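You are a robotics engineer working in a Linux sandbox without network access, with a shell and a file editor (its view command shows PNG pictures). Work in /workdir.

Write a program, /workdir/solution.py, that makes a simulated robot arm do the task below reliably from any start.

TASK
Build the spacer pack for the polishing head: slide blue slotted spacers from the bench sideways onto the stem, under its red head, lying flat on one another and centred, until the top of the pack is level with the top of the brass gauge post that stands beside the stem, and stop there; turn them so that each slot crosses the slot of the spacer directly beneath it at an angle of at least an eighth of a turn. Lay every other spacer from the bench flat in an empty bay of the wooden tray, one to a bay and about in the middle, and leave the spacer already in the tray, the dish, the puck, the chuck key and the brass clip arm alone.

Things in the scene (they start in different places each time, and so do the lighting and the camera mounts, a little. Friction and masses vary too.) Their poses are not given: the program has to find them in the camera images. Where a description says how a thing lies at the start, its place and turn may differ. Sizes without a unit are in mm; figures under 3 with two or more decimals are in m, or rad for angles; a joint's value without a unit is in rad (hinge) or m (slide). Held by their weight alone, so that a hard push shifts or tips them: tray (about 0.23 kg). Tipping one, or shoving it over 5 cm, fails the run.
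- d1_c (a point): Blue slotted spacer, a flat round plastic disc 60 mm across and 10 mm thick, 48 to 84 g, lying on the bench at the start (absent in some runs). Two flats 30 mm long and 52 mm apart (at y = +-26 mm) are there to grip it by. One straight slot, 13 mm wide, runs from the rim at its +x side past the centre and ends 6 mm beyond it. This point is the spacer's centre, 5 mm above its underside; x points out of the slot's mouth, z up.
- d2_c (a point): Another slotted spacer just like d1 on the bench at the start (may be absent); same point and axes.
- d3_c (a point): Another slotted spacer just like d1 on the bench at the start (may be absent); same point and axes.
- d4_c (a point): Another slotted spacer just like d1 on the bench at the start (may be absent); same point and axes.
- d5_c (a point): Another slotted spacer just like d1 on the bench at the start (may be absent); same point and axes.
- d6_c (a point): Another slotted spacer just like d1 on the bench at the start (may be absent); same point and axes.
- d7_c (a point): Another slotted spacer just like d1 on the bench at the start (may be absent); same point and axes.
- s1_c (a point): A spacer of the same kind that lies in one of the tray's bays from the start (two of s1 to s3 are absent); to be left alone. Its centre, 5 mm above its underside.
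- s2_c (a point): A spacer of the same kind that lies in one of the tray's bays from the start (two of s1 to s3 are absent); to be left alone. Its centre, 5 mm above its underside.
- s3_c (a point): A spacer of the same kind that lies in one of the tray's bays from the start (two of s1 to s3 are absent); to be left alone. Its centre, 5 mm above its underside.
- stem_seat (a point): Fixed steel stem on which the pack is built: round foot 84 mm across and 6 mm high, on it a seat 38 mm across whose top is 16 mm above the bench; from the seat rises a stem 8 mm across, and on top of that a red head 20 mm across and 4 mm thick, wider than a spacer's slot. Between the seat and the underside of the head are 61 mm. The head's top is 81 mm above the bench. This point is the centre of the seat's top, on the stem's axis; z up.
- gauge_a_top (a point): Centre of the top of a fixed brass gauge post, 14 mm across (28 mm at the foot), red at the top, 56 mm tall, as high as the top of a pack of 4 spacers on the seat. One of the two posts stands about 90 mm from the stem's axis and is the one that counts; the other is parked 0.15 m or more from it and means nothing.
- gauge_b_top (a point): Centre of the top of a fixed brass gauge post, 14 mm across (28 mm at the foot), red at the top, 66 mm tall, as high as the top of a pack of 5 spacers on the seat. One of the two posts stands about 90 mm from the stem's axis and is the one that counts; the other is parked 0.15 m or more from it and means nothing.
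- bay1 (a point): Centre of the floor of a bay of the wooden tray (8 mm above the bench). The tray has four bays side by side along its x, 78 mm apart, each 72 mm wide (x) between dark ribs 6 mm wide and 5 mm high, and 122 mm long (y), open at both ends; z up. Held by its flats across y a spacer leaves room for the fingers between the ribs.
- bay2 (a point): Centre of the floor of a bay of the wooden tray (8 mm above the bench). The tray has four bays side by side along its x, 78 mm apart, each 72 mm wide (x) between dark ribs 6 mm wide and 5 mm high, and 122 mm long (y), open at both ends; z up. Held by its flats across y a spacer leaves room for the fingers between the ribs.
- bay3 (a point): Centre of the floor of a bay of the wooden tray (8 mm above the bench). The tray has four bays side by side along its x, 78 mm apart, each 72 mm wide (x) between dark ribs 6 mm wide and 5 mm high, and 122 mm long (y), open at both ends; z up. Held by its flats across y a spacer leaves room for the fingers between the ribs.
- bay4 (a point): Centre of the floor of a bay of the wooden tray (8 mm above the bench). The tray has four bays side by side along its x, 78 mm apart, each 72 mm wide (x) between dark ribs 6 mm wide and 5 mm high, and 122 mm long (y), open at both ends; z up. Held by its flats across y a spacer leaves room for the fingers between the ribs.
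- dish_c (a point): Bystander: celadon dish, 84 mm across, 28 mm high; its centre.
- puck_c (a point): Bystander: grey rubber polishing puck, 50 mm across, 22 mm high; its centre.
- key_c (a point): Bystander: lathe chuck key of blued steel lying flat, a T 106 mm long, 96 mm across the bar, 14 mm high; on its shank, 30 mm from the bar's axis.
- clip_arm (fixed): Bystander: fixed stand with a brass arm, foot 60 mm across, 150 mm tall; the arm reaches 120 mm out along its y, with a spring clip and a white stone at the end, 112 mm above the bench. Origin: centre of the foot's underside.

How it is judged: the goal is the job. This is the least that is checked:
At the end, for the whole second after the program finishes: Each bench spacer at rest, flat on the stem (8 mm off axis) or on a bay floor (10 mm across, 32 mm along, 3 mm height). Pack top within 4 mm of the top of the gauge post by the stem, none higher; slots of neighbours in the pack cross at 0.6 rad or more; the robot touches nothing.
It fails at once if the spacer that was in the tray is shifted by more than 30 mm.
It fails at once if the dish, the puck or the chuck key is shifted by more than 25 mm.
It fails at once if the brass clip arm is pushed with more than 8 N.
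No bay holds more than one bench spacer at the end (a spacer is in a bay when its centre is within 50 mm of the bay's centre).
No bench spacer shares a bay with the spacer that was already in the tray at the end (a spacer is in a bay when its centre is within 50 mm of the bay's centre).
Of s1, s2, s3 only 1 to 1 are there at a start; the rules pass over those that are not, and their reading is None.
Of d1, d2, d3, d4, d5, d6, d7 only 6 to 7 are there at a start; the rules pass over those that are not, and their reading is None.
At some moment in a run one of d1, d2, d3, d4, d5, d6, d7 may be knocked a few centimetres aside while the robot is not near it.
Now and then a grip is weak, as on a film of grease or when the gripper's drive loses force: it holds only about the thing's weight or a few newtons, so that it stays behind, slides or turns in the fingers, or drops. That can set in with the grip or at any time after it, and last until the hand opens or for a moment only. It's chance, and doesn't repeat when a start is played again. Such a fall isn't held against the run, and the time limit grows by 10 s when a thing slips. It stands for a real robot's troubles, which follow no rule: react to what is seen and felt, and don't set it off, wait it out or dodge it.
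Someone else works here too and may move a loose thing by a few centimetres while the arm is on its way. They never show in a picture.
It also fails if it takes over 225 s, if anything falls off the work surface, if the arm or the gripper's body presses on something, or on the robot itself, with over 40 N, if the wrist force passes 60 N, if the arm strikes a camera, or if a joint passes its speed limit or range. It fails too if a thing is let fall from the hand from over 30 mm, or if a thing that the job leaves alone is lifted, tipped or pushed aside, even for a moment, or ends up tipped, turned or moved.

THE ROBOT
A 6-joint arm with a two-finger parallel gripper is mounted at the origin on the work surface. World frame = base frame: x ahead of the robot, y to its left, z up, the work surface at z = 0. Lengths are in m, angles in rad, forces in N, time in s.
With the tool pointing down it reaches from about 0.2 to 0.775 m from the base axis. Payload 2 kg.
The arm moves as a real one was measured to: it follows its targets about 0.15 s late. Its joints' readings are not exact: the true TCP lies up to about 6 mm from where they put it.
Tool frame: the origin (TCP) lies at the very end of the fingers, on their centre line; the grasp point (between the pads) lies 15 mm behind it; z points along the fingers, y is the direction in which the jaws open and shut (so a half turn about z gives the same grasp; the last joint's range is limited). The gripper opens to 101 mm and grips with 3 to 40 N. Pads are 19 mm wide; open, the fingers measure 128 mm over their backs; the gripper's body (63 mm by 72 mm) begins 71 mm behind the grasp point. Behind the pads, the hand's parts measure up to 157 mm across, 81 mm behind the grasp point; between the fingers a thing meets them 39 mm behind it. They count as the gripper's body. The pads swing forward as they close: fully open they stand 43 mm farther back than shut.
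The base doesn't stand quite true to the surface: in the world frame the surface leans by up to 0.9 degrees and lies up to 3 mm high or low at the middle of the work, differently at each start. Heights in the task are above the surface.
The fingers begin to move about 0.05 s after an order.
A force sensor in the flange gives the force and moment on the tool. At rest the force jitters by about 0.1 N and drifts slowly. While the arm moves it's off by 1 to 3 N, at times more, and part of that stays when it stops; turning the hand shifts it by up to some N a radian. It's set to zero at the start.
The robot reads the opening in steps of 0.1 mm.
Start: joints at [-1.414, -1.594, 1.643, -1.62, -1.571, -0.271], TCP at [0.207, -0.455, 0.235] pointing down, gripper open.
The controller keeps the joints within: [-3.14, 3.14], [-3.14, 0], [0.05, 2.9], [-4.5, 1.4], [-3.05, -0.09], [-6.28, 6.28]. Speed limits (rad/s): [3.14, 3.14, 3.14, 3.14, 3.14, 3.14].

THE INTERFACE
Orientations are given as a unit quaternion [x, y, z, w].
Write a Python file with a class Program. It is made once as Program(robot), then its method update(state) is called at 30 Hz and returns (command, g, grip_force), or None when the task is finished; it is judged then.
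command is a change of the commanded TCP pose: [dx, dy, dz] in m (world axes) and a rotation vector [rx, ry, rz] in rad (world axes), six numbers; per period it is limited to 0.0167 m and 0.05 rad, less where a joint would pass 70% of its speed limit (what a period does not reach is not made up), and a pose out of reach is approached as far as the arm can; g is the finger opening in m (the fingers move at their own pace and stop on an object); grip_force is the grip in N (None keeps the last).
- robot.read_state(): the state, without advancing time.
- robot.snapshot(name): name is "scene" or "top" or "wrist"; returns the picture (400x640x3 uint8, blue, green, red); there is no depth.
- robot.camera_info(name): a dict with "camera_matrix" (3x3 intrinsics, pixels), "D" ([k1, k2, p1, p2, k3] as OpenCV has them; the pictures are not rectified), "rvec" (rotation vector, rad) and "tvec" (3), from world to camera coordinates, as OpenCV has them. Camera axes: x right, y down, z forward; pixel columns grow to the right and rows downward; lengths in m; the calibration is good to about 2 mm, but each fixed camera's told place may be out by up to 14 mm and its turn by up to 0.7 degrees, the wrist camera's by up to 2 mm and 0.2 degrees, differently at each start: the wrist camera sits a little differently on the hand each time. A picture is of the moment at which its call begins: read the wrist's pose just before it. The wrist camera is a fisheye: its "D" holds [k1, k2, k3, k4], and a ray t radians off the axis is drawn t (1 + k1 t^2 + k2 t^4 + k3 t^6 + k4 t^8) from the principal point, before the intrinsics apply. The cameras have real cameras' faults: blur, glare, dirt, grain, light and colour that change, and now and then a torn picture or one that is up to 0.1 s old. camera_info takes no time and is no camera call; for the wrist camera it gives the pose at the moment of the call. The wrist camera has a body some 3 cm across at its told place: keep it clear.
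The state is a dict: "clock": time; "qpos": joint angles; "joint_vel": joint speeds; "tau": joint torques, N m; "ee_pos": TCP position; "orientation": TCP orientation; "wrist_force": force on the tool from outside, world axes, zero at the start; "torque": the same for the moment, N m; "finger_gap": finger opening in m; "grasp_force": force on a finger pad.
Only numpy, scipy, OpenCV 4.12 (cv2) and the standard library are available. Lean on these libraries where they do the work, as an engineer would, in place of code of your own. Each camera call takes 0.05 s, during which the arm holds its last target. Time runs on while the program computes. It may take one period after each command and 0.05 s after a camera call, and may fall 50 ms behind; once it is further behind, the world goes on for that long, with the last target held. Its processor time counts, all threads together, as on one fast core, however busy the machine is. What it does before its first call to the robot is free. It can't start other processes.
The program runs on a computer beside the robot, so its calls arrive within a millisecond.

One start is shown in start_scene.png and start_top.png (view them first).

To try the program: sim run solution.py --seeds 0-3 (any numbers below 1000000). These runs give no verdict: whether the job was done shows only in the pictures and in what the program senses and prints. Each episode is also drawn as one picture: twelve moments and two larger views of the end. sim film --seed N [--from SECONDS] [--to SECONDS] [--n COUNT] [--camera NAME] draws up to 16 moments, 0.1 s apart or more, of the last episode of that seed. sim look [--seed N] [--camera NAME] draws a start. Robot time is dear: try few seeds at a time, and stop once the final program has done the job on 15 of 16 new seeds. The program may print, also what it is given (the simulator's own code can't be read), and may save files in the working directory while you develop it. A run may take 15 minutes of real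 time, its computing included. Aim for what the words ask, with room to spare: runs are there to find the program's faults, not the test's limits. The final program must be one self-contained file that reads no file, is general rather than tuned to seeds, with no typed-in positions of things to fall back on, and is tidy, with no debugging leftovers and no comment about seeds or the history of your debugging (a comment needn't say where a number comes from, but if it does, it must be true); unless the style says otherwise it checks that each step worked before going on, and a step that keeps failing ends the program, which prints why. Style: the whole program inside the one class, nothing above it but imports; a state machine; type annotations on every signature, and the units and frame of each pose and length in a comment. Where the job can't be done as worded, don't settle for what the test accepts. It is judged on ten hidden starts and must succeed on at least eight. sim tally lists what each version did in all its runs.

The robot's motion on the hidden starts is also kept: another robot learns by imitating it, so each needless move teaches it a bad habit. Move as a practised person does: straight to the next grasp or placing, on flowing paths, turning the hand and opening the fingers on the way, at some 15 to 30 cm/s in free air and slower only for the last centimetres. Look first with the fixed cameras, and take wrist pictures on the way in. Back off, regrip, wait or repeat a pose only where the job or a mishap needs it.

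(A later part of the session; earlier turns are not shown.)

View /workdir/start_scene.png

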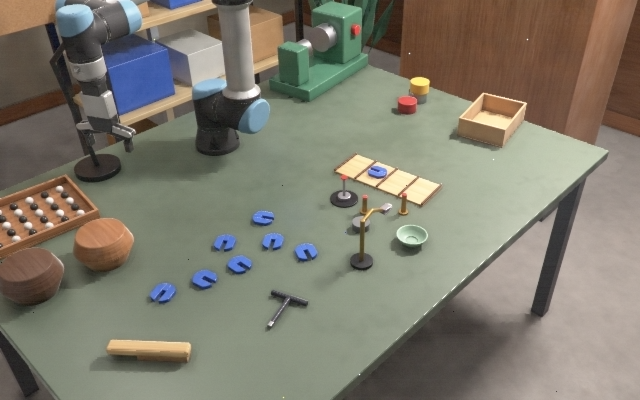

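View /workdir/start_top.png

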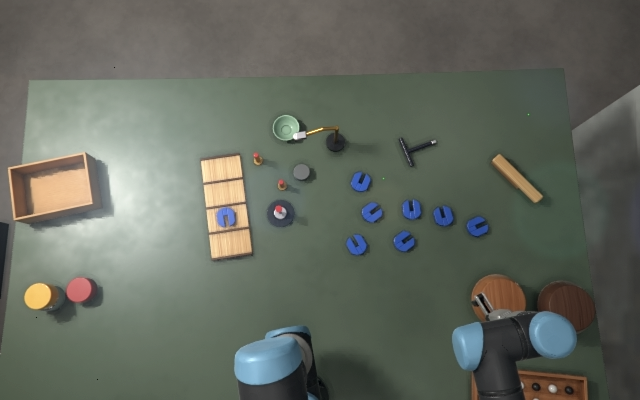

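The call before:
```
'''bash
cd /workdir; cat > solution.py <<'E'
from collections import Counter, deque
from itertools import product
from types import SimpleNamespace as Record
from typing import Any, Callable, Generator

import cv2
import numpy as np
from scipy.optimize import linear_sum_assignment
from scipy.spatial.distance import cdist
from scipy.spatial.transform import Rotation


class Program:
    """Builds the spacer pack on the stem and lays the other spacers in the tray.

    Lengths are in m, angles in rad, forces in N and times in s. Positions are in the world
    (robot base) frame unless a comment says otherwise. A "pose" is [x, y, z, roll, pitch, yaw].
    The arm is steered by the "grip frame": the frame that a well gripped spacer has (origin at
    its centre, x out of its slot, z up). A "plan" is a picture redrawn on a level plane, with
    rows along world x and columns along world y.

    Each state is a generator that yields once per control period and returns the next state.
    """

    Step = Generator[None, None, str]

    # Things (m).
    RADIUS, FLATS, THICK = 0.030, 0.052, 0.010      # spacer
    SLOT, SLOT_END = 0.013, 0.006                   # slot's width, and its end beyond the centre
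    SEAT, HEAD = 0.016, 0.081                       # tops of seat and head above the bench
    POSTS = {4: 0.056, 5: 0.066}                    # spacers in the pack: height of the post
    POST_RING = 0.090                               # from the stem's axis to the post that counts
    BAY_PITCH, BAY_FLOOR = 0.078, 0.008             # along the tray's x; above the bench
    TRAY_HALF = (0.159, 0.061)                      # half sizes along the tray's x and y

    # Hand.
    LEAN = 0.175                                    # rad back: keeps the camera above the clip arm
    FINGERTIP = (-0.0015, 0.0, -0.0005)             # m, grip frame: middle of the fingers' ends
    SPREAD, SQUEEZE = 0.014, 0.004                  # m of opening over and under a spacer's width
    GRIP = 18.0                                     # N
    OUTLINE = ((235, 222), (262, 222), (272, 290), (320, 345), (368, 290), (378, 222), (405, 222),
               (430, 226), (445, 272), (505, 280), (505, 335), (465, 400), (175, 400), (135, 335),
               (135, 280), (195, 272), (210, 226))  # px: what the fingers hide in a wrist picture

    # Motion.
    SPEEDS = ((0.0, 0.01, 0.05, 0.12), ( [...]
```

            print("one more spacer is in sight", seen[match])

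    def _hidden_by_pack(self, view: Record, pose: np.ndarray) -> bool:
        """Whether what looks like a spacer at this pose is the pack."""
        if not self.pack:
            return False
        top = np.r_[self.stem[:2], self._pack_level(len(self.pack) - 1)]
        shadow = view.eye + (top - view.eye) * (pose[2] - view.eye[2]) / (top[2] - view.eye[2])
        return bool(cdist([pose[:2]], np.linspace(top[:2], shadow[:2], 5)).min() < 0.02)

    @staticmethod
    def _pair(places: list, seen: list, reaches: list) -> list[tuple[int, int]]:
        """Pairs known places with seen poses, none farther apart than the place's reach."""
        if not len(places) or not len(seen):
            return []
        apart = cdist([place[:2] for place in places], [pose[:2] for pose in seen])
        near = apart < np.array(reaches)[:, None]
        rows, columns = linear_sum_assignment(np.where(near, np.sqrt(apart) - np.sqrt(reaches)[:, None].clip(0, 0.3) - 1e-3, 1.0).clip(None, 1.0) * near)
        return [(int(row), int(column)) for row, column in zip(rows, columns) if near[row, column]]

    # ------------------------------------------------------------------ planning

    @staticmethod
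    def _pad_setback(opening: float) -> float:
        """How far the fingers' ends stand behind the TCP at an opening (55 mm swinging links)."""
        shut = 0.058
        return 0.055 * float(np.cos(shut) - np.cos(np.arcsin(np.sin(shut) + opening / 0.11)))

    def _hand(self, opening: float, loaded: bool) -> np.ndarray:
        """The hand as upright cylinders, in the grip frame: rows of [x, y, z of the bottom, radius]."""
        half, back = opening / 2, self._pad_setback(opening)
        side = [(0.004, half + 0.006, back, 0.007), (-0.004, half + 0.006, back, 0.007),
                (0, half + 0.009, back + 0.02, 0.011), (0, half + 0.016, back + 0.035, 0.013),
                (0, 0.03, 0.075, 0.02)]
        parts = np.array([(x, sign * y, -z, radius) for x, y, z, radius in side for sign in (1, -1)]
                         + [(0, 0, -0.086, 0.04), (0.098, 0, -0.152, 0.024)])   # tool frame
        parts[:, :3] = parts[:, :3] @ self.tool[:3, :3].T + self.tool[:3, 3]
        return np.vstack([parts, (0, 0, -self.THICK / 2, self.RADIUS)]) if loaded else parts

    @staticmethod
    def _clearance(poses: np.ndarray, hand: np.ndarray, obstacles: np.ndarray) -> np.ndarray:
        """The least gap between the hand and the obstacles at each of some level poses."""
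        spots = (poses[:, :1] + 1j * poses[:, 1:2]) + np.exp(1j * poses[:, 5:6]) * (hand[:, 0] + 1j * hand[:, 1])
        beside = np.abs(spots[..., None] - (obstacles[:, 0] + 1j * obstacles[:, 1])) - obstacles[:, 2] - hand[:, 3:]
        above = (poses[:, 2:3] + hand[:, 2])[..., None] - obstacles[:, 3]
        return np.maximum(beside, above).min((1, 2))

    def _best_grip(self, spacer: Record) -> Record:
        """The grip with room for the fingers: by the flats if possible, else across the rim."""
        obstacles = self._obstacles(spacer)
        grips = []
        for turn, spread, along, rise in product((0.0, 0.96, -0.96), (self.SPREAD, 0.008), (0, 0.007, -0.007), (0, 0.003)):
            if turn and along:
                continue
            width = 2 * self.RADIUS if turn else self.FLATS
            grip = Record(turn=turn, width=width, opening=width + spread, along=along, rise=rise)
            pose = self._grip_pose(spacer, grip)
            room = min(self._clearance(pose + np.outer((0, 0.03, 0.06), np.eye(6)[2]), self._hand(grip.opening, False), obstacles).min(),
                       self._clearance(pose[None], self._hand(width, False), obstacles)[0] + 0.002)
            grip.cost = 200 * max(0.004 - room, 0) + 0.6 * abs(turn) + 10 * (self.SPREAD - spread + abs(along)) + 50 * rise
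            grips.append(grip)
            if grip.cost == 0:
                break
        return grips[int(np.argmin([grip.cost for grip in grips]))]

    def _grip_pose(self, spacer: Record, grip: Record) -> np.ndarray:
        """The level pose of the grip frame that takes the spacer with this grip."""
        x, y, z, _, _, yaw = spacer.pose
        z += grip.rise + self._pad_setback(self.FLATS) - self._pad_setback(grip.width)
        outward = np.arctan2(y, x)
        return np.array([x + grip.along * np.cos(yaw), y + grip.along * np.sin(yaw), z, 0, 0,
                         outward + self._wrap(yaw + grip.turn - outward)])

    def _carry_pose(self, rest: np.ndarray, above: float) -> np.ndarray:
        """The pose of the grip frame that has the held spacer this far above a pose."""
        pose = self._pose(self._matrix(rest) @ np.linalg.inv(self._matrix(self.held)), rest[5])
        pose[2] += above
        return pose

    def _held_pose(self) -> np.ndarray:
        """The pose of the held spacer."""
        return self._pose(self._matrix(self.trail[-1]) @ self._matrix(self.held), self.aim[5])

    def _heading(self) -> float:
        """The yaw at which to slide the held spacer on: crossing the slot beneath, and handy."""
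        yaws = np.arctan2(self.stem[1], self.stem[0]) + np.linspace(-1.5, 1.7, 65)
        entries = np.zeros((len(yaws), 6))
        entries[:, :2] = self.stem[:2] - self.ENTRY * np.c_[np.cos(yaws), np.sin(yaws)]
        entries[:, 2], entries[:, 5] = self._pack_level(len(self.pack)) + self.HOVER, yaws
        room = self._clearance(entries, self._hand(self.FLATS, False), self._obstacles())
        cost = np.linalg.norm(entries[:, :2] - self.aim[:2], axis=1) + 0.08 * np.abs(yaws - self.aim[5])
        cost += 50 * np.maximum(0.01 - room, 0)
        if self.pack:
            cost += 10.0 * (np.abs(np.sin(yaws - self.pack[-1].pose[5])) < np.sin(self.CROSSING))
        return float(yaws[cost.argmin()])

    def _route(self, goal: Callable[[], np.ndarray], lowest: float,
               entry: np.ndarray | None = None) -> Callable[[], np.ndarray]:
        """The shortest clear arch to a goal that may still shift, as a function giving its poses.

        It cruises at least `lowest` above the bench and comes down on the goal, or on the point
        at the offset `entry` [dx, dy, dz] from it, from where it runs straight in.
        """
        start = [self.aim.copy()]
        if self.held is not None and np.linalg.norm(self.aim[:2] - self.stem[:2]) < self.ENTRY - 0.008 \
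                and self.aim[2] < self.stem[2]:
            back = np.array([np.cos(self.aim[5]), np.sin(self.aim[5])])
            lifted = start[0] + (0, 0, 0.003, 0, 0, 0)
            way = self.ENTRY - (self.stem[:2] - self.aim[:2]) @ back
            start += [lifted, lifted - np.r_[way * back, 0, 0, 0, 0]]
        ground = self._bench(self.stem)[0]

        def arch(height: float, rounding: float, detour: float) -> np.ndarray:
            end = goal()
            last = end + np.r_[entry, 0, 0, 0] if entry is not None else end + (0, 0, 0.022, 0, 0, 0)
            top = max(ground + height, last[2] + 0.004)
            first = np.r_[start[-1][:2], max(start[-1][2], min(start[-1][2] + 0.02, top - 0.004)), start[-1][3:]]
            rise, fall = np.r_[first[:2], max(top, first[2] - 1), first[3:]], np.r_[last[:2], top, last[3:]]
            if start[-1][2] > top:
                rise = first
            middle = (rise + fall) / 2
            middle[:2] *= 1 - detour / np.linalg.norm(middle[:2])
            corners = [(pose, 0.004) for pose in start[1:]]
            corners += [(first, 0.0), (rise, rounding), (middle, 0.1), (fall, rounding), (last, 0.012 if entry is not None else 0.0)]
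            return self._round(start[0], corners, end)

        hand = self._hand(self.opening if self.held is None else self.width, self.held is not None)
        obstacles = self._obstacles(self.target)

        def cost(shape: tuple[float, float, float]) -> float:
            curve = arch(*shape)
            arc = self._arc(curve)
            marks = np.arange(0, arc[-1], 0.006)
            poses = np.column_stack([np.interp(marks, arc, column) for column in curve.T])
            shortfall = np.maximum(0.018 - self._clearance(poses, hand, obstacles), 0)
            return float(arc[-1] + 400 * (shortfall ** 2).sum())

        heights = [lowest] + [height for height in (0.09, 0.107) if height > lowest]
        best = min(product(heights, (0.07, 0.025), (0.0, 0.05, 0.11)), key=cost)

        def course() -> np.ndarray:
            return arch(*best)

        return course

    @staticmethod
    def _round(start: np.ndarray, corners: list[tuple[np.ndarray, float]], end: np.ndarray) -> np.ndarray:
        """Poses along a line through corners, each cut by a parabola of the given reach."""
        points = np.array([start, *(pose for pose, _ in corners), end])
        reach = np.array([0.0, *(size for _, size in corners), 0.0])
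        legs = np.diff(points, axis=0)
        lengths = np.maximum(np.linalg.norm(legs[:, :3], axis=1), reach[:-1] + reach[1:]) + 1e-9
        t = np.linspace(0, 1, 9)[:, None]
        bends = [points[i] - (1 - t) ** 2 * legs[i - 1] * reach[i] / lengths[i - 1]
                 + t ** 2 * legs[i] * reach[i] / lengths[i] for i in range(1, len(points) - 1)]
        return np.vstack([start, *bends, end])

    def _arc(self, curve: np.ndarray) -> np.ndarray:
        """Path length up to each pose of a curve, turns included."""
        steps = np.diff(curve, axis=0) * np.repeat([1.0, self.TURN_ARM], 3)
        return np.r_[0.0, np.cumsum(np.linalg.norm(steps, axis=1) + 1e-9)]

    # ------------------------------------------------------------------ motion

    def _follow(self, course: Callable[[], np.ndarray], watch: Callable[[float], str], gate: float = 0.0) -> Step:
        """Runs along a course; returns "arrived" or what stopped it.

        `watch` is given the way still to go. It answers "go", "wait" (stay at least `gate`
        before the end) or a reason to stop.
        """
        mark, speed, waited = 0.0, 0.0, 0.0
        while True:
            curve = course()
            arc, marks = self._arc(curve), np.arange(len(curve))
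            gone = float(np.interp(mark, marks, arc))
            left = arc[-1] - gone
            if left < 1e-5:
                return "arrived"
            if self._dropped():
                return "dropped"
            if np.linalg.norm(self.now["wrist_force"] - self.force_zero) > self.BUMP:
                self._halt(self.trail[0])
                yield from self._pause(0.4)
                return "blocked"
            verdict = watch(left)
            if verdict not in ("go", "wait"):
                return verdict
            free = left if verdict == "go" else max(left - gate, 0.0)
            waited = waited + self.period if free < 0.001 else 0.0
            if waited > 1.5:
                return "not seen clearly"
            speed = min(speed + self.ACCELERATION * self.period, np.interp(left, *self.SPEEDS),
                        np.sqrt(2 * self.ACCELERATION * free))
            mark = float(np.interp(gone + min(speed * self.period, free), arc, marks))
            self.aim = np.array([np.interp(mark, marks, column) for column in curve.T])
            yield

    def _withdraw(self, height: float, inward: float) -> Step:
        """Lifts the hand to a height above the bench, bending towards the base at the top."""
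        up = np.r_[self.aim[:2], max(self.aim[2], height), 0, 0, self.aim[5]]
        end = up - np.r_[inward * up[:2] / np.linalg.norm(up[:2]), 0, 0, 0, 0]
        curve = self._round(self.aim, [(up, 0.02)], end)

        def course() -> np.ndarray:
            return curve

        def watch(left: float) -> str:
            return "go"

        return (yield from self._follow(course, watch))

    def _settle(self, within: float) -> Generator[None, None, None]:
        """Waits until the hand is this near its aim, making up any way the controller has cut."""
        began = self.now["clock"]
        while np.linalg.norm(self.trail[-1][:3] - self.aim[:3]) > within and self.now["clock"] < began + 1.5:
            if np.linalg.norm(self.trail[-1] - self.trail[0]) < 0.0002:
                self.sent = self._tcp(self.now)
                yield from self._pause(0.2)
            yield

    def _pause(self, seconds: float) -> Generator[None, None, None]:
        until = self.now["clock"] + seconds
        while self.now["clock"] < until:
            yield

    def _halt(self, pose: np.ndarray) -> None:
        """Aims at a pose of the grip frame at once, without smoothing."""
        self.aim, self.lags = pose.copy(), [pose.copy(), pose.copy()]

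    def _command(self) -> np.ndarray:
        """The change of the TCP pose that follows the smoothed aim, within the controller's limits."""
        share = 1 - np.exp(-self.period / self.SMOOTHING)
        self.lags[0] += share * (self.aim - self.lags[0])
        self.lags[1] += share * (self.lags[0] - self.lags[1])
        wanted = self._matrix(self.lags[1]) @ self.tool
        move = wanted[:3, 3] - self.sent[:3, 3]
        turn = Rotation.from_matrix(wanted[:3, :3] @ self.sent[:3, :3].T).as_rotvec()
        far, wide = np.linalg.norm(move), np.linalg.norm(turn)
        scale = 1 / max(1.0, far / 0.013, wide / 0.048, (far / 0.35 + wide) / 0.068)
        self.sent[:3, 3] += scale * move
        self.sent[:3, :3] = Rotation.from_rotvec(scale * turn).as_matrix() @ self.sent[:3, :3]
        return scale * np.r_[move, turn]

    # ------------------------------------------------------------------ frames

    @staticmethod
    def _wrap(angle: Any) -> Any:
        return (angle + np.pi) % (2 * np.pi) - np.pi

    @staticmethod
    def _matrix(pose: np.ndarray) -> np.ndarray:
        matrix = np.eye(4)
        matrix[:3, :3], matrix[:3, 3] = Rotation.from_euler("xyz", pose[3:]).as_matrix(), pose[:3]
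        return matrix

    def _pose(self, matrix: np.ndarray, yaw: float = 0.0) -> np.ndarray:
        """The pose of a 4x4 matrix, its yaw taken within half a turn of the given one."""
        pose = np.r_[matrix[:3, 3], Rotation.from_matrix(matrix[:3, :3]).as_euler("xyz")]
        pose[5] = yaw + self._wrap(pose[5] - yaw)
        return pose

    @staticmethod
    def _tcp(state: dict) -> np.ndarray:
        """The measured TCP pose as a 4x4 matrix."""
        matrix = np.eye(4)
        matrix[:3, :3], matrix[:3, 3] = Rotation.from_quat(state["orientation"]).as_matrix(), state["ee_pos"]
        return matrix

    # ------------------------------------------------------------------ models and pictures

    def _build_models(self) -> None:
        """Makes the tool transform, the outlines that are fitted and the patterns that are matched."""
        self.tool = self._matrix(np.r_[self.FINGERTIP, np.pi, -self.LEAN, 0])   # TCP in the grip frame
        self.tool[:3, 3] += self._pad_setback(self.FLATS) * self.tool[:3, 2]

        def arc(radius: float, first: float, last: float, count: int) -> np.ndarray:
            angles = np.radians(np.linspace(first, last, count))
            normals = np.c_[np.cos(angles), np.sin(angles)]
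            return np.c_[radius * normals, normals]

        def line(first: tuple, last: tuple, normal: tuple, count: int) -> np.ndarray:
            return np.c_[np.linspace(first, last, count), np.tile(normal, (count, 1))]

        def outline(pieces: list, top: float, wall: float, tint: str, swell: float) -> Record:
            """Edge points and outward normals, in the thing's frame, on a face at height `top`
            over a wall; `swell` is how far the edges may seem to lie outside their places."""
            rows = np.vstack(pieces)
            return Record(points=np.c_[rows[:, :2], np.full(len(rows), top)], wall=wall, tint=tint,
                          normals=np.c_[rows[:, 2:], np.zeros(len(rows))], swell=swell)

        spacer = [arc(self.RADIUS, 126, 234, 24)]
        tray = []
        for side in (1, -1):
            flat, slot, edge = side * self.FLATS / 2, side * self.SLOT / 2, side * self.TRAY_HALF[1]
            spacer += [arc(self.RADIUS, side * 18, side * 54, 9), line((-0.012, flat), (0.012, flat), (0, side), 10),
                       line((-0.002, slot), (0.026, slot), (0, -side), 11)]
            for centre in (np.arange(4) - 1.5) * self.BAY_PITCH:
                tray += [line((centre + side * 0.036, -0.055), (centre + side * 0.036, 0.055), (side, 0), 12),
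                         line((centre - 0.028, edge), (centre + 0.028, edge), (0, side), 6)]
        spacer.append(line((-self.SLOT_END, -0.003), (-self.SLOT_END, 0.003), (1, 0), 3))
        self.outlines = {"spacer": outline(spacer, self.THICK / 2, self.THICK, "blue", 0.0002),
                         "tray": outline(tray, 0.0, 0.0, "bright", 0.001),
                         "head": outline([arc(0.010, 0, 350, 36)], 0.0, 0.004, "red", 0.002),
                         "post": outline([arc(0.007, 0, 345, 24)], 0.0, 0.004, "red", 0.002)}

        self.slot_yaws = np.arange(-36, 36) * np.pi / 36
        patterns = []
        for yaw in self.slot_yaws:
            x, y = self._cells(0.04, self.CELL, yaw)
            depth = np.minimum(np.minimum(self.RADIUS - np.hypot(x, y), self.FLATS / 2 - abs(y)),
                               np.maximum(abs(y) - self.SLOT / 2, -self.SLOT_END - x))
            pattern = cv2.GaussianBlur(np.clip(depth / self.CELL + 0.5, 0, 1), (0, 0), 1).ravel()
            patterns.append((pattern - pattern.mean()) / np.linalg.norm(pattern - pattern.mean()))
        self.slot_patterns = np.array(patterns, np.float32)
        self.unhidden = cv2.fillPoly(np.pad(np.ones((392, 632), np.float32), 4), [np.int32(self.OUTLINE)], 0)

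    @staticmethod
    def _cells(half: float, cell: float, yaw: float = 0.0) -> tuple[np.ndarray, np.ndarray]:
        """The x and y of a square of plan cells, in a frame at its centre turned by yaw."""
        steps = np.arange(-round(half / cell), round(half / cell) + 1) * cell
        x, y = np.meshgrid(steps, steps, indexing="ij")
        return np.cos(yaw) * x + np.sin(yaw) * y, np.cos(yaw) * y - np.sin(yaw) * x

    def _disc(self, radius: float, half: float) -> np.ndarray:
        return np.clip((radius - np.hypot(*self._cells(half, self.CELL))) / self.CELL + 0.5, 0, 1).astype(np.float32)

    def _camera(self, name: str) -> Record:
        """A camera as it stands now: `turn` takes world to camera axes, `eye` is its place."""
        info = self.robot.camera_info(name)
        turn = cv2.Rodrigues(np.asarray(info["rvec"], float))[0]
        eye = -turn.T @ np.ravel(info["tvec"]) + np.r_[self.shifts.get(name, (0, 0)), 0]
        return Record(name=name, lens=(np.asarray(info["camera_matrix"]), np.asarray(info["D"])), turn=turn, eye=eye)

    def _look(self, name: str, count: int = 1) -> Record:
        """A camera with its picture, the median of `count`."""
        view = self._camera(name)
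        if name == "wrist":
            state = self.robot.read_state()
            self.pictured = state["clock"]
            view.grip = self._pose(self._tcp(state) @ np.linalg.inv(self.tool), self.aim[5])
            view.pace = (self.trail[-1] - self.trail[-2]) / self.period if len(self.trail) > 1 else np.zeros(6)
        shots = [self.robot.snapshot(name) for _ in range(count)]
        view.image = (shots[0] if count == 1 else np.sort(shots, axis=0)[count // 2]).astype(np.float32)
        view.tints = {}
        return view

    def _picture_due(self, of: np.ndarray | None = None) -> bool:
        """Whether it is time for a wrist picture, and the given pose would be in it."""
        if self.now["clock"] < self.pictured + self.SHUTTER:
            return False
        return of is None or self._in_sight(self._camera("wrist"), of[:3], 0.02)

    def _in_sight(self, view: Record, point: np.ndarray, radius: float) -> bool:
        """Whether a level disc about a point shows in a wrist picture."""
        ring = point + radius * np.array([(0, 0, 0), (1, 0, 0), (-1, 0, 0), (0, 1, 0), (0, -1, 0)])
        return bool(self._sample(self.unhidden, self._project(view, ring)[None]).min() > 0.5)

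    @staticmethod
    def _project(view: Record, points: np.ndarray) -> np.ndarray:
        """Pixels of world points in a wrist picture."""
        local = (points - view.eye) @ view.turn.T
        local[:, 2] = np.maximum(local[:, 2], 0.001)
        return cv2.fisheye.projectPoints(local[:, None], np.zeros(3), np.zeros(3), *view.lens)[0][:, 0]

    @staticmethod
    def _sample(image: np.ndarray, pixels: np.ndarray) -> np.ndarray:
        return cv2.remap(image, pixels.astype(np.float32), None, cv2.INTER_LINEAR)

    @staticmethod
    def _tint(view: Record, tint: str) -> np.ndarray:
        """How blue, red, brassy, wooden or bright each pixel is."""
        if tint not in view.tints:
            weights = {"blue": (1, -0.35, -0.65), "red": (0, -1, 1), "brass": (-1, 0, 1),
                       "wood": (-1, -1, 2), "bright": (0, 0.4, 0.6)}[tint]
            image = cv2.transform(view.image, np.float32([weights]))
            if tint == "red":
                image -= np.maximum(view.image[..., 1] - view.image[..., 0], 0)
            view.tints[tint] = cv2.GaussianBlur(image, (0, 0), 1.2) if view.name == "wrist" else image
        return view.tints[tint]

    def _plan(self, view: Record, image: np.ndarray, centre: np.ndarray, half: tuple, z: float,
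              cell: float = CELL) -> np.ndarray:
        """The plan of an image on the plane at world z, over centre [x, y] plus or minus half."""
        rows, columns = (round(size / cell) for size in half)
        corner = np.r_[centre[:2] - cell * np.array([rows, columns]), z] - view.eye
        to_camera = view.turn @ np.c_[(0, cell, 0), (cell, 0, 0), corner]
        rectify = (cv2.fisheye if view.name == "wrist" else cv2).initUndistortRectifyMap
        maps = rectify(*view.lens, np.linalg.inv(to_camera), np.eye(3), (2 * columns + 1, 2 * rows + 1), cv2.CV_32FC1)
        return cv2.remap(image, *maps, cv2.INTER_LINEAR)

    def _peak(self, score: np.ndarray, centre: np.ndarray, cell: float = CELL) -> tuple[np.ndarray, float]:
        """The [x, y] and the value of the highest cell of a plan."""
        index = np.unravel_index(score.argmax(), score.shape)
        return centre[:2] + cell * (np.array(index) - np.array(score.shape) // 2), float(score.max())

    @staticmethod
    def _likeness(plan: np.ndarray, pattern: np.ndarray) -> np.ndarray:
        """Normalised correlation with a pattern, damped where the plan has little contrast."""
        pattern = (pattern - pattern.mean()) / np.linalg.norm(pattern - pattern.mean())
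        variance = cv2.blur(plan * plan, pattern.shape) - cv2.blur(plan, pattern.shape) ** 2
        return cv2.filter2D(plan, -1, pattern) / np.sqrt(pattern.size * (np.maximum(variance, 0) + 30))

    def _spot(self, plan: np.ndarray, radius: float) -> np.ndarray:
        """How much a disc stands out from its surroundings; 1 is a clear spot."""
        inner = self._disc(radius, radius + 0.013)
        ring = self._disc(radius + 0.013, radius + 0.013) - self._disc(radius + 0.004, radius + 0.013)
        return cv2.filter2D(plan, -1, inner / inner.sum() - ring / ring.sum()) / 50

    # ------------------------------------------------------------------ finding things

    def _find_spacers(self, view: Record, centre: np.ndarray, half: tuple, top: float,
                      least: float = 0.8) -> np.ndarray:
        """Poses of the spacers that show in a view, taking their upper faces to be at world z `top`."""
        plan = self._plan(view, self._tint(view, "blue"), centre, half, top)
        score = self._likeness(plan, self._disc(0.028, 0.04) - 0.6 * self._disc(0.008, 0.04))
        peaks = (score >= cv2.dilate(score, np.ones((21, 21)))) & (score > 0.45) & (cv2.blur(plan, (15, 15)) > 5)
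        padded = np.pad(plan, 18, "edge")
        poses = []
        for cell in np.argwhere(peaks):
            patch = padded[cell[0]:cell[0] + 37, cell[1]:cell[1] + 37]
            windows = np.lib.stride_tricks.sliding_window_view(patch, (33, 33)).reshape(25, -1)
            fits = windows @ self.slot_patterns.T / np.sqrt(33 * 33 * (windows.var(1, keepdims=True) + 9))
            nudge, yaw = np.unravel_index(fits.argmax(), fits.shape)
            if fits.max() > least:
                place = centre[:2] + self.CELL * (cell + divmod(nudge, 5) - 2 - np.array(plan.shape) // 2)
                poses.append([*place, top - self.THICK / 2, 0, 0, self.slot_yaws[yaw]])
        return np.reshape(poses, (-1, 6))

    @staticmethod
    def _merge(found: list[np.ndarray]) -> list[np.ndarray]:
        """One pose for each spacer that several cameras found, the first camera's by preference."""
        merged: list[np.ndarray] = []
        for pose in np.vstack(found):
            if all(np.linalg.norm(pose[:2] - other[:2]) > 0.035 for other in merged):
                merged.append(pose)
        return merged

    def _find_tray(self, views: list[Record], centre: np.ndarray, half: tuple, yaws: np.ndarray,
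                   floor: float = BAY_FLOOR) -> tuple[np.ndarray, float]:
        """The pose of the tray's floor that best explains the wood and ribs in sight, and how well."""
        cell = 0.005
        wood = ribs = 0.0
        for view in views:
            valid = (view.image[..., 0] < 0.98 * view.image.max()).astype(np.float32)
            shown = self.unhidden if view.name == "wrist" else np.ones_like(valid)
            plans = [self._plan(view, image, centre, half, floor, cell)
                     for image in (self._tint(view, "wood"), self._tint(view, "bright"), valid, shown)]
            wood += np.clip(plans[0] / 25 - 1.4, -1, 1) * np.where(plans[0] > 35, 1, plans[2]) * plans[3]
            ribs += np.clip(cv2.morphologyEx(plans[1], cv2.MORPH_BLACKHAT, np.ones((4, 4))) / 30, 0, 1) * plans[3]
        best = (-np.inf, np.zeros(6))
        for yaw in yaws:
            x, y = self._cells(0.19, cell, yaw)
            depth = np.minimum(self.TRAY_HALF[0] - abs(x), self.TRAY_HALF[1] - abs(y))
            inside = np.clip(depth / cell + 0.5, 0, 1)
            rib = inside * np.clip(1.3 - abs((x + self.BAY_PITCH / 2) % self.BAY_PITCH - self.BAY_PITCH / 2) / cell, 0, 1)
            score = (cv2.filter2D(wood, -1, np.float32((2 * inside - 1) * (depth > -0.02) / inside.sum()), borderType=cv2.BORDER_CONSTANT)
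                     + cv2.filter2D(ribs, -1, np.float32(rib / rib.sum() - inside / inside.sum()), borderType=cv2.BORDER_CONSTANT))
            place, value = self._peak(score / len(views), centre, cell)
            if value > best[0]:
                best = (value, np.r_[place, floor, 0, 0, yaw])
        return best[1], best[0]

    def _find_fixtures(self, views: list[Record], spacers: np.ndarray) -> bool:
        """Finds the stem, both posts and the clip arm; tells whether stem and post showed clearly."""
        centre, half = self.BENCH

        def plans(tint: str, heights: tuple) -> list[np.ndarray]:
            return [np.array([self._plan(view, self._tint(view, tint), centre, half, z) for z in heights]) for view in views]

        def spots(tint: str, heights: tuple, radius: float) -> np.ndarray:
            return sum(np.clip(self._spot(stack.min(0), radius), 0, 1) for stack in plans(tint, heights))

        def dark_foot(pattern: np.ndarray) -> np.ndarray:
            return sum(np.maximum(self._likeness(stack[0], pattern), 0) ** 2 for stack in ground)

        def distance(point: np.ndarray) -> np.ndarray:
            x, y = (np.arange(size) - size // 2 for size in ground[0][0].shape)
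            return np.hypot(centre[0] + self.CELL * x[:, None] - point[0], centre[1] + self.CELL * y - point[1])

        ground = plans("bright", (0.008,))
        place, stem_fit = self._peak(dark_foot(1.6 * self._disc(0.018, 0.052) - self._disc(0.042, 0.052))
                                     + 0.4 * spots("red", (self.HEAD - 0.002,), 0.008), centre)
        self.stem = np.r_[place, self.HEAD, 0, 0, 0]            # pose of the head's top
        from_stem = distance(place)

        posts = spots("brass", (0.004, 0.022, 0.04), 0.006) + spots("red", (0.059,), 0.005)
        place, post_fit = self._peak(posts * (abs(from_stem - self.POST_RING) < 0.02), centre)
        self.post = np.r_[place, np.mean(list(self.POSTS.values())), 0, 0, 0]   # pose of its top
        self.parked = self._peak(posts * (from_stem > 0.135), centre)[0]        # [x, y]

        stand = dark_foot(-self._disc(0.03, 0.042)) + 0.5 * spots("brass", (0.04, 0.08, 0.12), 0.004)
        for other in (self.stem, *self._bays(self.tray), *spacers):
            stand *= distance(other) > 0.045
        foot = self._peak(stand, centre)[0]
        brass = sum(np.maximum(self._spot(self._plan(view, self._tint(view, "brass"), foot, (0.14, 0.14), z), 0.004), 0)
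                    for view in views for z in (0.12, 0.13, 0.14))
        rays = cv2.warpPolar(brass, (36, 72), np.array(brass.shape) // 2.0, 36, cv2.INTER_LINEAR)
        bearing = np.sqrt(rays[:, 10:]).sum(1).argmax() * np.pi / 36     # from world y towards x
        self.clip_arm = foot + np.outer(np.linspace(0, 0.125, 7), [np.sin(bearing), np.cos(bearing)])   # [x, y] rows
        return stem_fit > 0.5 and post_fit > 0.5

    # ------------------------------------------------------------------ measuring with the wrist camera

    def _fit(self, view: Record, thing: str, guess: np.ndarray, spread: np.ndarray,
             masked: bool = True) -> Record | None:
        """Fits a thing's outline to the edges in a wrist picture, from a pose guessed within `spread`.

        Gives its pose, that pose's covariance and the share of the outline in sight that fits.
        """
        model = self.outlines[thing]
        image = self._tint(view, model.tint)
        prior = np.diag(np.r_[spread, model.swell] ** -2.0)
        pose = guess.copy()
        for span in (0.005, 0.003, 0.002):
            turn = self._matrix(pose)[:3, :3]
            arms, normals, up = model.points @ turn.T, model.normals @ turn.T, turn[:, 2]
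            points = pose[:3] + arms
            slant = np.einsum("ij,ij->i", normals, points - view.eye) / ((points - view.eye) @ up)
            wall = np.maximum(slant, 0) * model.wall        # m of wall that shows beside the edge
            ends = self._project(view, np.vstack([points - span * normals, points + span * normals]))
            pixels = np.linspace(*ends.reshape(2, -1, 2), 21, axis=1)
            shown = self._sample(self.unhidden if masked else np.ones_like(image), pixels)[:, 8:13].min(1) > 0.5
            if shown.sum() < 20:
                return None

            fall = -np.gradient(self._sample(image, pixels), axis=1)
            index = fall[:, 1:-1].argmax(1) + 1
            before, peak, after = (fall[np.arange(len(fall)), index + step] for step in (-1, 0, 1))
            exact = index + np.clip(0.5 * (before - after) / np.minimum(before + after - 2 * peak, -1e-6), -0.5, 0.5)
            error = (exact - 10) * span / 10 - 0.2 * wall
            found = shown & (peak >= np.maximum(before, after)) & (peak > max(0.3 * np.percentile(peak[shown], 75), span * 40))

            pull = normals - slant[:, None] * up
            axes = Rotation.from_euler("z", pose[5]).as_matrix()
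            jacobian = np.c_[pull, np.cross(arms, pull) @ axes, np.ones(len(pull))]
            noise = np.hypot(0.0004, 0.6 * wall)
            change = np.zeros(7)
            for scale in (span, span / 2, 0.0006, 0.0006):
                weight = found / noise ** 2 / (1 + ((error - jacobian @ change) / np.maximum(scale, noise)) ** 2)
                normal = jacobian.T @ (jacobian * weight[:, None]) + prior
                change = np.linalg.solve(normal, jacobian.T @ (weight * error) + prior @ np.r_[guess - pose, 0])
            pose = pose + change[:6]
        support = (found & (abs(error - jacobian @ change) < 2 * noise)).sum() / shown.sum()
        return Record(pose=pose, covariance=np.linalg.inv(normal)[:6, :6], support=support, shown=shown.mean())

    def _fuse(self, view: Record, fit: Record, sightings: list[Record], pose: np.ndarray, z: tuple[float, float]) -> bool:
        """Adds a fit to the sightings of a thing and writes their best agreement into `pose`.

        `z` is the thing's expected world z and its spread. Old pictures and sightings from before
        the thing moved are outvoted. Tells whether the latest sighting agrees with an earlier one.
        """
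        ray = fit.pose[:3] - view.eye
        late = 0.008 * np.r_[view.pace[:3] + np.cross(view.pace[3:], fit.pose[:3] - view.grip[:3]), view.pace[3:]]
        fit.covariance = fit.covariance + np.outer(late, late) + np.diag([0.0003] * 3 + [0.04, 0.04, 0.015]) ** 2
        fit.covariance[:3, :3] += np.outer(ray, ray) * 0.015 ** 2
        fit.pose[5] = pose[5] + self._wrap(fit.pose[5] - pose[5])
        fit.grip = view.grip
        sightings.append(fit)

        poses = np.array([each.pose for each in sightings])
        drift = [0.0015 * abs(each.grip[5] - view.grip[5]) + 0.004 * np.linalg.norm(each.grip[:3] - view.grip[:3]) for each in sightings]
        covariances = np.array([each.covariance + np.diag([off ** 2] * 3 + [0] * 3) for each, off in zip(sightings, drift)])
        weights = np.linalg.inv(covariances)
        prior = np.diag([0, 0, z[1] ** -2, 0, 0, 0])
        best = (-1.0, pose, np.zeros(len(poses), bool))
        for agree in np.eye(len(poses), dtype=bool)[-3:]:
            for _ in range(3):
                covariance = np.linalg.inv(weights[agree].sum(0) + prior)
                mean = covariance @ (np.einsum("nij,nj->i", weights[agree], poses[agree]) + prior[2] * z[0])
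                off = poses - mean
                near = np.einsum("ni,nij,nj->n", off, np.linalg.inv(covariances + covariance), off) < 20
                agree = near if near.any() else agree
            vote = agree @ 0.6 ** np.arange(len(poses))[::-1]
            if vote > best[0]:
                best = (vote, mean, agree)
        pose[:] = best[1]
        return bool(best[2][-1] and best[2].sum() > 1)

    def _sight_spacer(self, view: Record, spacer: Record, sightings: list[Record]) -> bool:
        """Updates a lying spacer's pose from a wrist picture; tells whether it is now sure."""
        seen = [pose for pose in self._find_spacers(view, spacer.pose, (0.12, 0.12), spacer.pose[2] + self.THICK / 2, 0.7)
                if not self._hidden_by_pack(view, pose)]
        lying = [spacer] + [other for other in self.spacers if other.place in ("bench", "bay") and other is not spacer]
        places = [other.pose for other in lying] + [self._bays(self.tray)[self.taken_bay]]
        guess = dict(self._pair(places, seen, [0.08] * len(places))).get(0)
        start = spacer.pose if guess is None else np.r_[seen[guess][:3], spacer.pose[3:5], seen[guess][5]]
        fit = self._fit(view, "spacer", start, self.ASKEW if spacer.fallen else self.FLAT)
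        if fit is None or fit.support < 0.6 or fit.shown < 0.6:
            return False
        level, error = self._bench(fit.pose)
        return self._fuse(view, fit, sightings, spacer.pose, (level + self.THICK / 2, 0.01 if spacer.fallen else error))

    def _sight_held(self, view: Record) -> None:
        """Updates the held spacer's pose in the grip frame; a slide must show twice to be believed."""
        grip = self._matrix(view.grip)
        local = Record(**vars(view))
        local.turn, local.eye = view.turn @ grip[:3, :3], (view.eye - grip[:3, 3]) @ grip[:3, :3]
        fit = self._fit(local, "spacer", self.held, np.array([0.005, 0.005, 0.005, 0.01, 0.25, 0.1]), False)
        if fit.support > 0.6 and abs(fit.pose[2] - self.held[2]) < 0.004 and abs(fit.pose[4] - self.held[4]) < 0.1:
            fit = self._fit(local, "spacer", self.held, np.array([0.005, 0.005, 1e-4, 1e-3, 1e-3, 0.1]), False)
            self.held += 0.6 * (fit.pose - self.held)
            self.slides = []
        elif fit.support > 0.6:
            self.slides.append(fit.pose)
            if len(self.slides) > 1:
                print("the spacer has shifted in the fingers")
                self.held, self.slides = np.mean(self.slides, axis=0), []

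    def _sight_red(self, view: Record, thing: str, pose: np.ndarray, radius: float) -> Record | None:
        """Finds and fits a red top that is expected near a pose."""
        if not self._in_sight(view, pose[:3], radius):
            return None
        place, strength = self._peak(self._spot(self._plan(view, self._tint(view, "red"), pose, (0.035, 0.035), pose[2]), radius), pose)
        fit = self._fit(view, thing, np.r_[place, pose[2], 0, 0, 0], np.array([0.005, 0.005, 0.01, 1e-3, 1e-3, 1e-3])) if strength > 0.2 else None
        return fit if fit is not None and fit.support > 0.7 and fit.shown > 0.8 else None

    def _sight_stem(self, view: Record, sightings: list[Record]) -> bool:
        """Updates the head's pose from a wrist picture; tells whether it is now sure."""
        fit = self._sight_red(view, "head", self.stem, 0.010)
        if fit is None:
            return False
        self._sight_post(view, fit.pose)
        level, error = self._bench(self.stem)
        z = (np.median(self.seats) - self.SEAT + self.HEAD, 0.0005) if self.seats else (level + self.HEAD, error)
        stem = self.stem.copy()
        sure = self._fuse(view, fit, sightings, stem, z)
        if sure:
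            if not self.seats:
                self._shift_map(stem[:2] - self.stem[:2])
            self.stem[:3] = stem[:3]
        return sure

    def _sight_post(self, view: Record, head: np.ndarray) -> None:
        """Notes the ray to the post's top: its [dx, dy] from the head at the head's height, and its
        [dx, dy] per metre of descent. Taken against the head, the camera's errors cancel."""
        fit = self._sight_red(view, "post", self.post, 0.007)
        if fit is not None:
            to_head, to_post = ((point[:2] - view.eye[:2]) / (view.eye[2] - point[2]) for point in (head, fit.pose))
            self.post_rays.append(np.r_[(to_post - to_head) * (view.eye[2] - self.stem[2]), to_post])

    def _pack_size(self) -> int | None:
        """The number of spacers that the post asks for, or None while its height is unclear."""
        rays = np.reshape(self.post_rays, (-1, 4))
        if len(rays) < 4 or np.linalg.norm(rays[:, 2:].std(0)) < 0.06:
            return None
        scatter = {}
        for count, height in self.POSTS.items():
            tops = rays[:, :2] + (self.HEAD - height) * rays[:, 2:]
            scatter[count] = np.linalg.norm(tops - np.median(tops, axis=0), axis=1).mean()
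        best, other = sorted(scatter, key=scatter.get)
        return best if scatter[other] > 1.3 * scatter[best] else None

    def _sight_tray(self, view: Record, tray: np.ndarray, sightings: list[Record]) -> bool:
        """Updates a pose of the tray's floor from a wrist picture; tells whether it is now sure."""
        guess, match = self._find_tray([view], tray, (0.21, 0.16), tray[5] + np.array([-0.07, 0, 0.07]), tray[2])
        if match < 0.2 or np.linalg.norm(guess[:2] - tray[:2]) > 0.06:
            return False
        fit = self._fit(view, "tray", guess, self.FLAT)
        if fit is None or fit.support < 0.45:
            return False
        level, error = self._bench(tray)
        return self._fuse(view, fit, sightings, tray, (level + self.BAY_FLOOR, error))

    def _lies_right(self, spacer: Record) -> bool:
        """Checks in wrist pictures that a spacer just let go lies centred on its place."""
        for _ in range(2):
            view = self._look("wrist")
            fit = self._fit(view, "spacer", spacer.pose, np.array([0.005, 0.005, 1e-4, 1e-3, 1e-3, 0.1]), False)
            if fit.support > 0.45 and np.linalg.norm(fit.pose[:2] - self.rest[:2]) < 0.004:
                return True
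        return False
E
cat > dev/wrap.py <<'E'

import pickle as _pk, os as _os, time as _tm
np.set_printoptions(precision=1,suppress=True,linewidth=200)
_Base=Program
def _f(p): return '['+' '.join('%.1f'%v for v in np.r_[p[:3]*1e3,np.degrees(p[3:])])+']'
class Program(_Base):
    def __init__(s,robot):
        s.L=[];s.V=[];s.T=[];s.cur='survey'
        super().__init__(robot)
        s.tag='%.5f'%abs(sum(robot.camera_info('top')['tvec']))
        print('TAG',s.tag)
        for k,fn in list(s.states.items()): s.states[k]=s.wrap(k,fn)
    def say(s,*a): s.T.append('%.2f '%s.now['clock']+' '.join(str(x) for x in a))
    def wrap(s,k,fn):
        def g():
            s.cur=k; s.say('==',k,'aim',_f(s.aim),'err',_f(s.trail[-1]-s.aim),'held',None if s.held is None else _f(s.held),'gap %.1f gf %.1f'%(s.now['finger_gap']*1e3,s.now['grasp_force']),'seats',np.array(s.seats)*1e3)
            r=yield from fn()
            if r not in ('choose','reach','grasp','thread','stow','lower','release','verify','done'): s.say('-> ',r)
            return r
        return g
    def _retry(s,why,state):
        s.say('RETRY',why,state); return super()._retry(why,state)
    def _look(s,name,count=1):
        v=super()._look(name,count); d={k:x for k,x in vars(v).items() if k!='tints'}; d['image']=v.image.astype(np.uint8); d['t']=s.now['clock']; d['state']=s.cur; d['fits']=[]; d['eye']=v.eye.copy()
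        d['held']=None if s.held is None else s.held.copy()
        s.V.append(d); return v
    def _fit(s,view,thing,guess,spread,*a,**k):
        r=super()._fit(view,thing,guess,spread,*a,**k)
        s.V[-1]['fits'].append((thing,guess.copy(),spread,view.turn,view.eye,None if r is None else r.pose.copy(),None if r is None else r.support))
        s.say('   fit #%d'%(len(s.V)-1),thing,'None' if r is None else _f(r.pose)+' sup %.2f shown %.2f'%(r.support,r.shown))
        return r
    def _fuse(s,view,fit,sightings,pose,z):
        r=super()._fuse(view,fit,sightings,pose,z); s.say('      fused',_f(pose),r); return r
    def update(s,st):
        t=_tm.process_time()
        try: r=super().update(st)
        except Exception:
            import traceback; print(traceback.format_exc()); r=None
        s.L.append(dict(st=st,aim=s.aim.copy(),sent=s.sent.copy(),g=s.opening,state=s.cur,cpu=_tm.process_time()-t,grip=s.trail[-1].copy()))
        if r is None or st['clock']>215:
            for n in ('top','scene'): s._look(n)
            rays=np.reshape(s.post_rays,(-1,4))
            if len(rays)>2:
                a=rays-rays.mean(0); print('post rays',len(rays),'spread %.2f'%np.linalg.norm(rays[:,2:].std(0)),'h=%.1f'%(81+1e3*(a[:,:2]*a[:,2:]).sum()/(a[:,2:]**2).sum()),s._pack_size())
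            print('seats',np.array(s.seats)*1e3,'levels',np.reshape(s.levels,(-1,3))[:,2]*1e3)
            _pk.dump(dict(L=s.L,V=s.V,stem=getattr(s,'stem',None),tray=getattr(s,'tray',None),pack=[p.pose for p in s.pack]),open('/workdir/data/run_%s.pkl'%s.tag,'wb')); open('/workdir/data/run_%s.txt'%s.tag,'w').write('\n'.join(s.T)+'\n')
            return None
        return r
E
cat > dev/run.sh <<'E'
#!/bin/bash
cd /workdir; cat solution.py dev/wrap.py $2 > dev/dbg.py
sim run dev/dbg.py --seeds $1 > data/out.txt 2>&1
awk '/^seed [0-9]+:/{gsub(":","",$2); s=$2} /TAG/{print s,$2}' data/out.txt | while read s t; do mv data/run_$t.pkl data/r$s.pkl; mv data/run_$t.txt data/r$s.txt; done
grep -v -E "TAG|printed:" data/out.txt
E
chmod +x dev/run.sh
cat > dev/offline.py <<'E'
import sys,pickle,time,glob,numpy as np,cv2
sys.path.insert(0,'/workdir')
from solution import Program
class Fake:
    def __init__(s,d): s.d=d; s.k=0
    def read_state(s): return s.d['state']
    def camera_info(s,n): return s.d[n+'_info']
    def snapshot(s,n): s.k+=1; return s.d[n][s.k%3]
ims=[]
for sd in range(int(sys.argv[1]),int(sys.argv[2])):
    d=pickle.load(open(f'data/p{sd}.pkl','rb')); p=Program(Fake(d)); t=time.time()
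    g=p._survey()
    try:
        while 1: next(g)
    except StopIteration as e: r=e.value
    t=time.time()-t
    v=p._look('top',3); c,h=p.BENCH
    print(sd,r,len(p.spacers),'bay',p.taken_bay,'%.2f s'%t,'trayfit %.2f'%p._find_tray([v,p._look('scene',3)],c,h,[p.tray[5]])[1],[round(p._best_grip(s).cost,2) for s in p.spacers])
    o=np.ascontiguousarray(p._plan(v,v.image,c,h,.008).astype(np.uint8))
    def px(q): return (int(round((q[1]-c[1]+h[1])/p.CELL)),int(round((q[0]-c[0]+h[0])/p.CELL)))
    for q,col,r in ((p.stem,(0,0,255),17),(p.post,(255,0,255),7),(p.parked,(255,0,0),7),*[(a,(0,0,0),3) for a in p.clip_arm],*[(b,(0,0,255) if i==p.taken_bay else (255,0,0),14) for i,b in enumerate(p._bays(p.tray))]): cv2.circle(o,px(q),r,col)
    for s in p.spacers: cv2.line(o,px(s.pose),px(s.pose[:2]+.04*np.array([np.cos(s.pose[5]),np.sin(s.pose[5])])),(0,0,255))
    ims.append(o[40:290,40:460])
cv2.imwrite('pics/m0.png',np.vstack([np.hstack(ims[i:i+4]) for i in range(0,len(ims),4)]))
E
python3 dev/offline.py 0 24
```

View /workdir/pics/m0.png

```text
0 choose 7 bay 2 0.78 s trayfit 0.58 [0.0, 0.0, 0.0, 0.0, 0.0, 0.0, 0.0]
1 choose 6 bay 0 0.61 s trayfit 1.49 [0.0, 0.0, 0.0, 0.0, 0.0, 0.0]
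2 choose 6 bay 0 0.63 s trayfit 1.02 [0.0, 0.0, 0.0, 0.0, 0.0, 0.0]
3 choose 6 bay 1 0.65 s trayfit 0.86 [0.0, 0.0, 0.0, 0.0, 0.0, 0.0]
4 choose 7 bay 1 0.63 s trayfit 1.28 [0.0, 0.0, 0.0, 0.0, 0.0, 0.0, 0.0]
5 choose 6 bay 1 0.64 s trayfit 0.82 [0.0, 0.0, 0.0, 0.0, 0.0, 0.0]
6 choose 7 bay 0 0.66 s trayfit 0.94 [0.0, 0.0, 0.0, 0.0, 0.0, 0.0, 0.0]
7 choose 6 bay 0 0.56 s trayfit 1.17 [0.0, 0.0, 0.0, 0.0, 0.0, 0.0]
8 choose 6 bay 2 0.56 s trayfit 1.25 [0.0, 0.0, 0.0, 0.0, 0.0, 0.0]
9 choose 6 bay 1 0.62 s trayfit 0.91 [0.0, 0.0, 0.0, 0.0, 0.0, 0.07]
10 choose 6 bay 1 0.62 s trayfit 0.93 [0.0, 0.0, 0.0, 0.0, 0.0, 0.0]
11 choose 7 bay 2 0.59 s trayfit 0.71 [0.0, 0.0, 0.0, 0.0, 0.0, 0.0, 0.0]
12 choose 7 bay 1 0.68 s trayfit 1.23 [0.0, 0.0, 0.0, 0.0, 0.0, 0.0, 0.0]
13 choose 6 bay 0 0.69 s trayfit 1.35 [0.0, 0.0, 0.0, 0.0, 0.0, 0.0]
14 choose 6 bay 0 0.63 s trayfit 1.48 [0.0, 0.0, 0.0, 0.0, 0.0, 0.0]
15 choose 6 bay 0 0.68 s trayfit 0.96 [0.0, 0.0, 0.0, 0.0, 0.0, 0.0]
16 choose 6 bay 2 0.65 s trayfit 1.42 [0.0, 0.0, 0.0, 0.0, 0.0, 0.0]
17 choose 8 bay 0 0.63 s trayfit 0.37 [0.0, 0.0, 0.0, 0.0, 0.0, 0.0, 0.0, 0.0]
18 choose 6 bay 2 0.61 s trayfit 0.89 [0.0, 0.0, 0.0, 0.0, 0.0, 0.0]
19 choose 7 bay 0 0.68 s trayfit 1.40 [0.0, 0.0, 0.0, 0.0, 0.0, 0.0, 0.0]
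20 choose 7 bay 2 0.76 s trayfit 1.04 [0.0, 0.0, 0.0, 0.0, 0.0, 0.0, 0.0]
21 choose 6 bay 0 0.64 s trayfit 1.47 [0.0, 0.0, 0.0, 0.0, 0.0, 0.0]
22 choose 6 bay 1 0.62 s trayfit 0.89 [0.0, 0.0, 0.0, 0.0, 0.0, 0.0]
23 choose 7 bay 0 0.60 s trayfit 1.35 [0.0, 0.0, 0.0, 0.0, 0.0, 0.0, 0.0]
```

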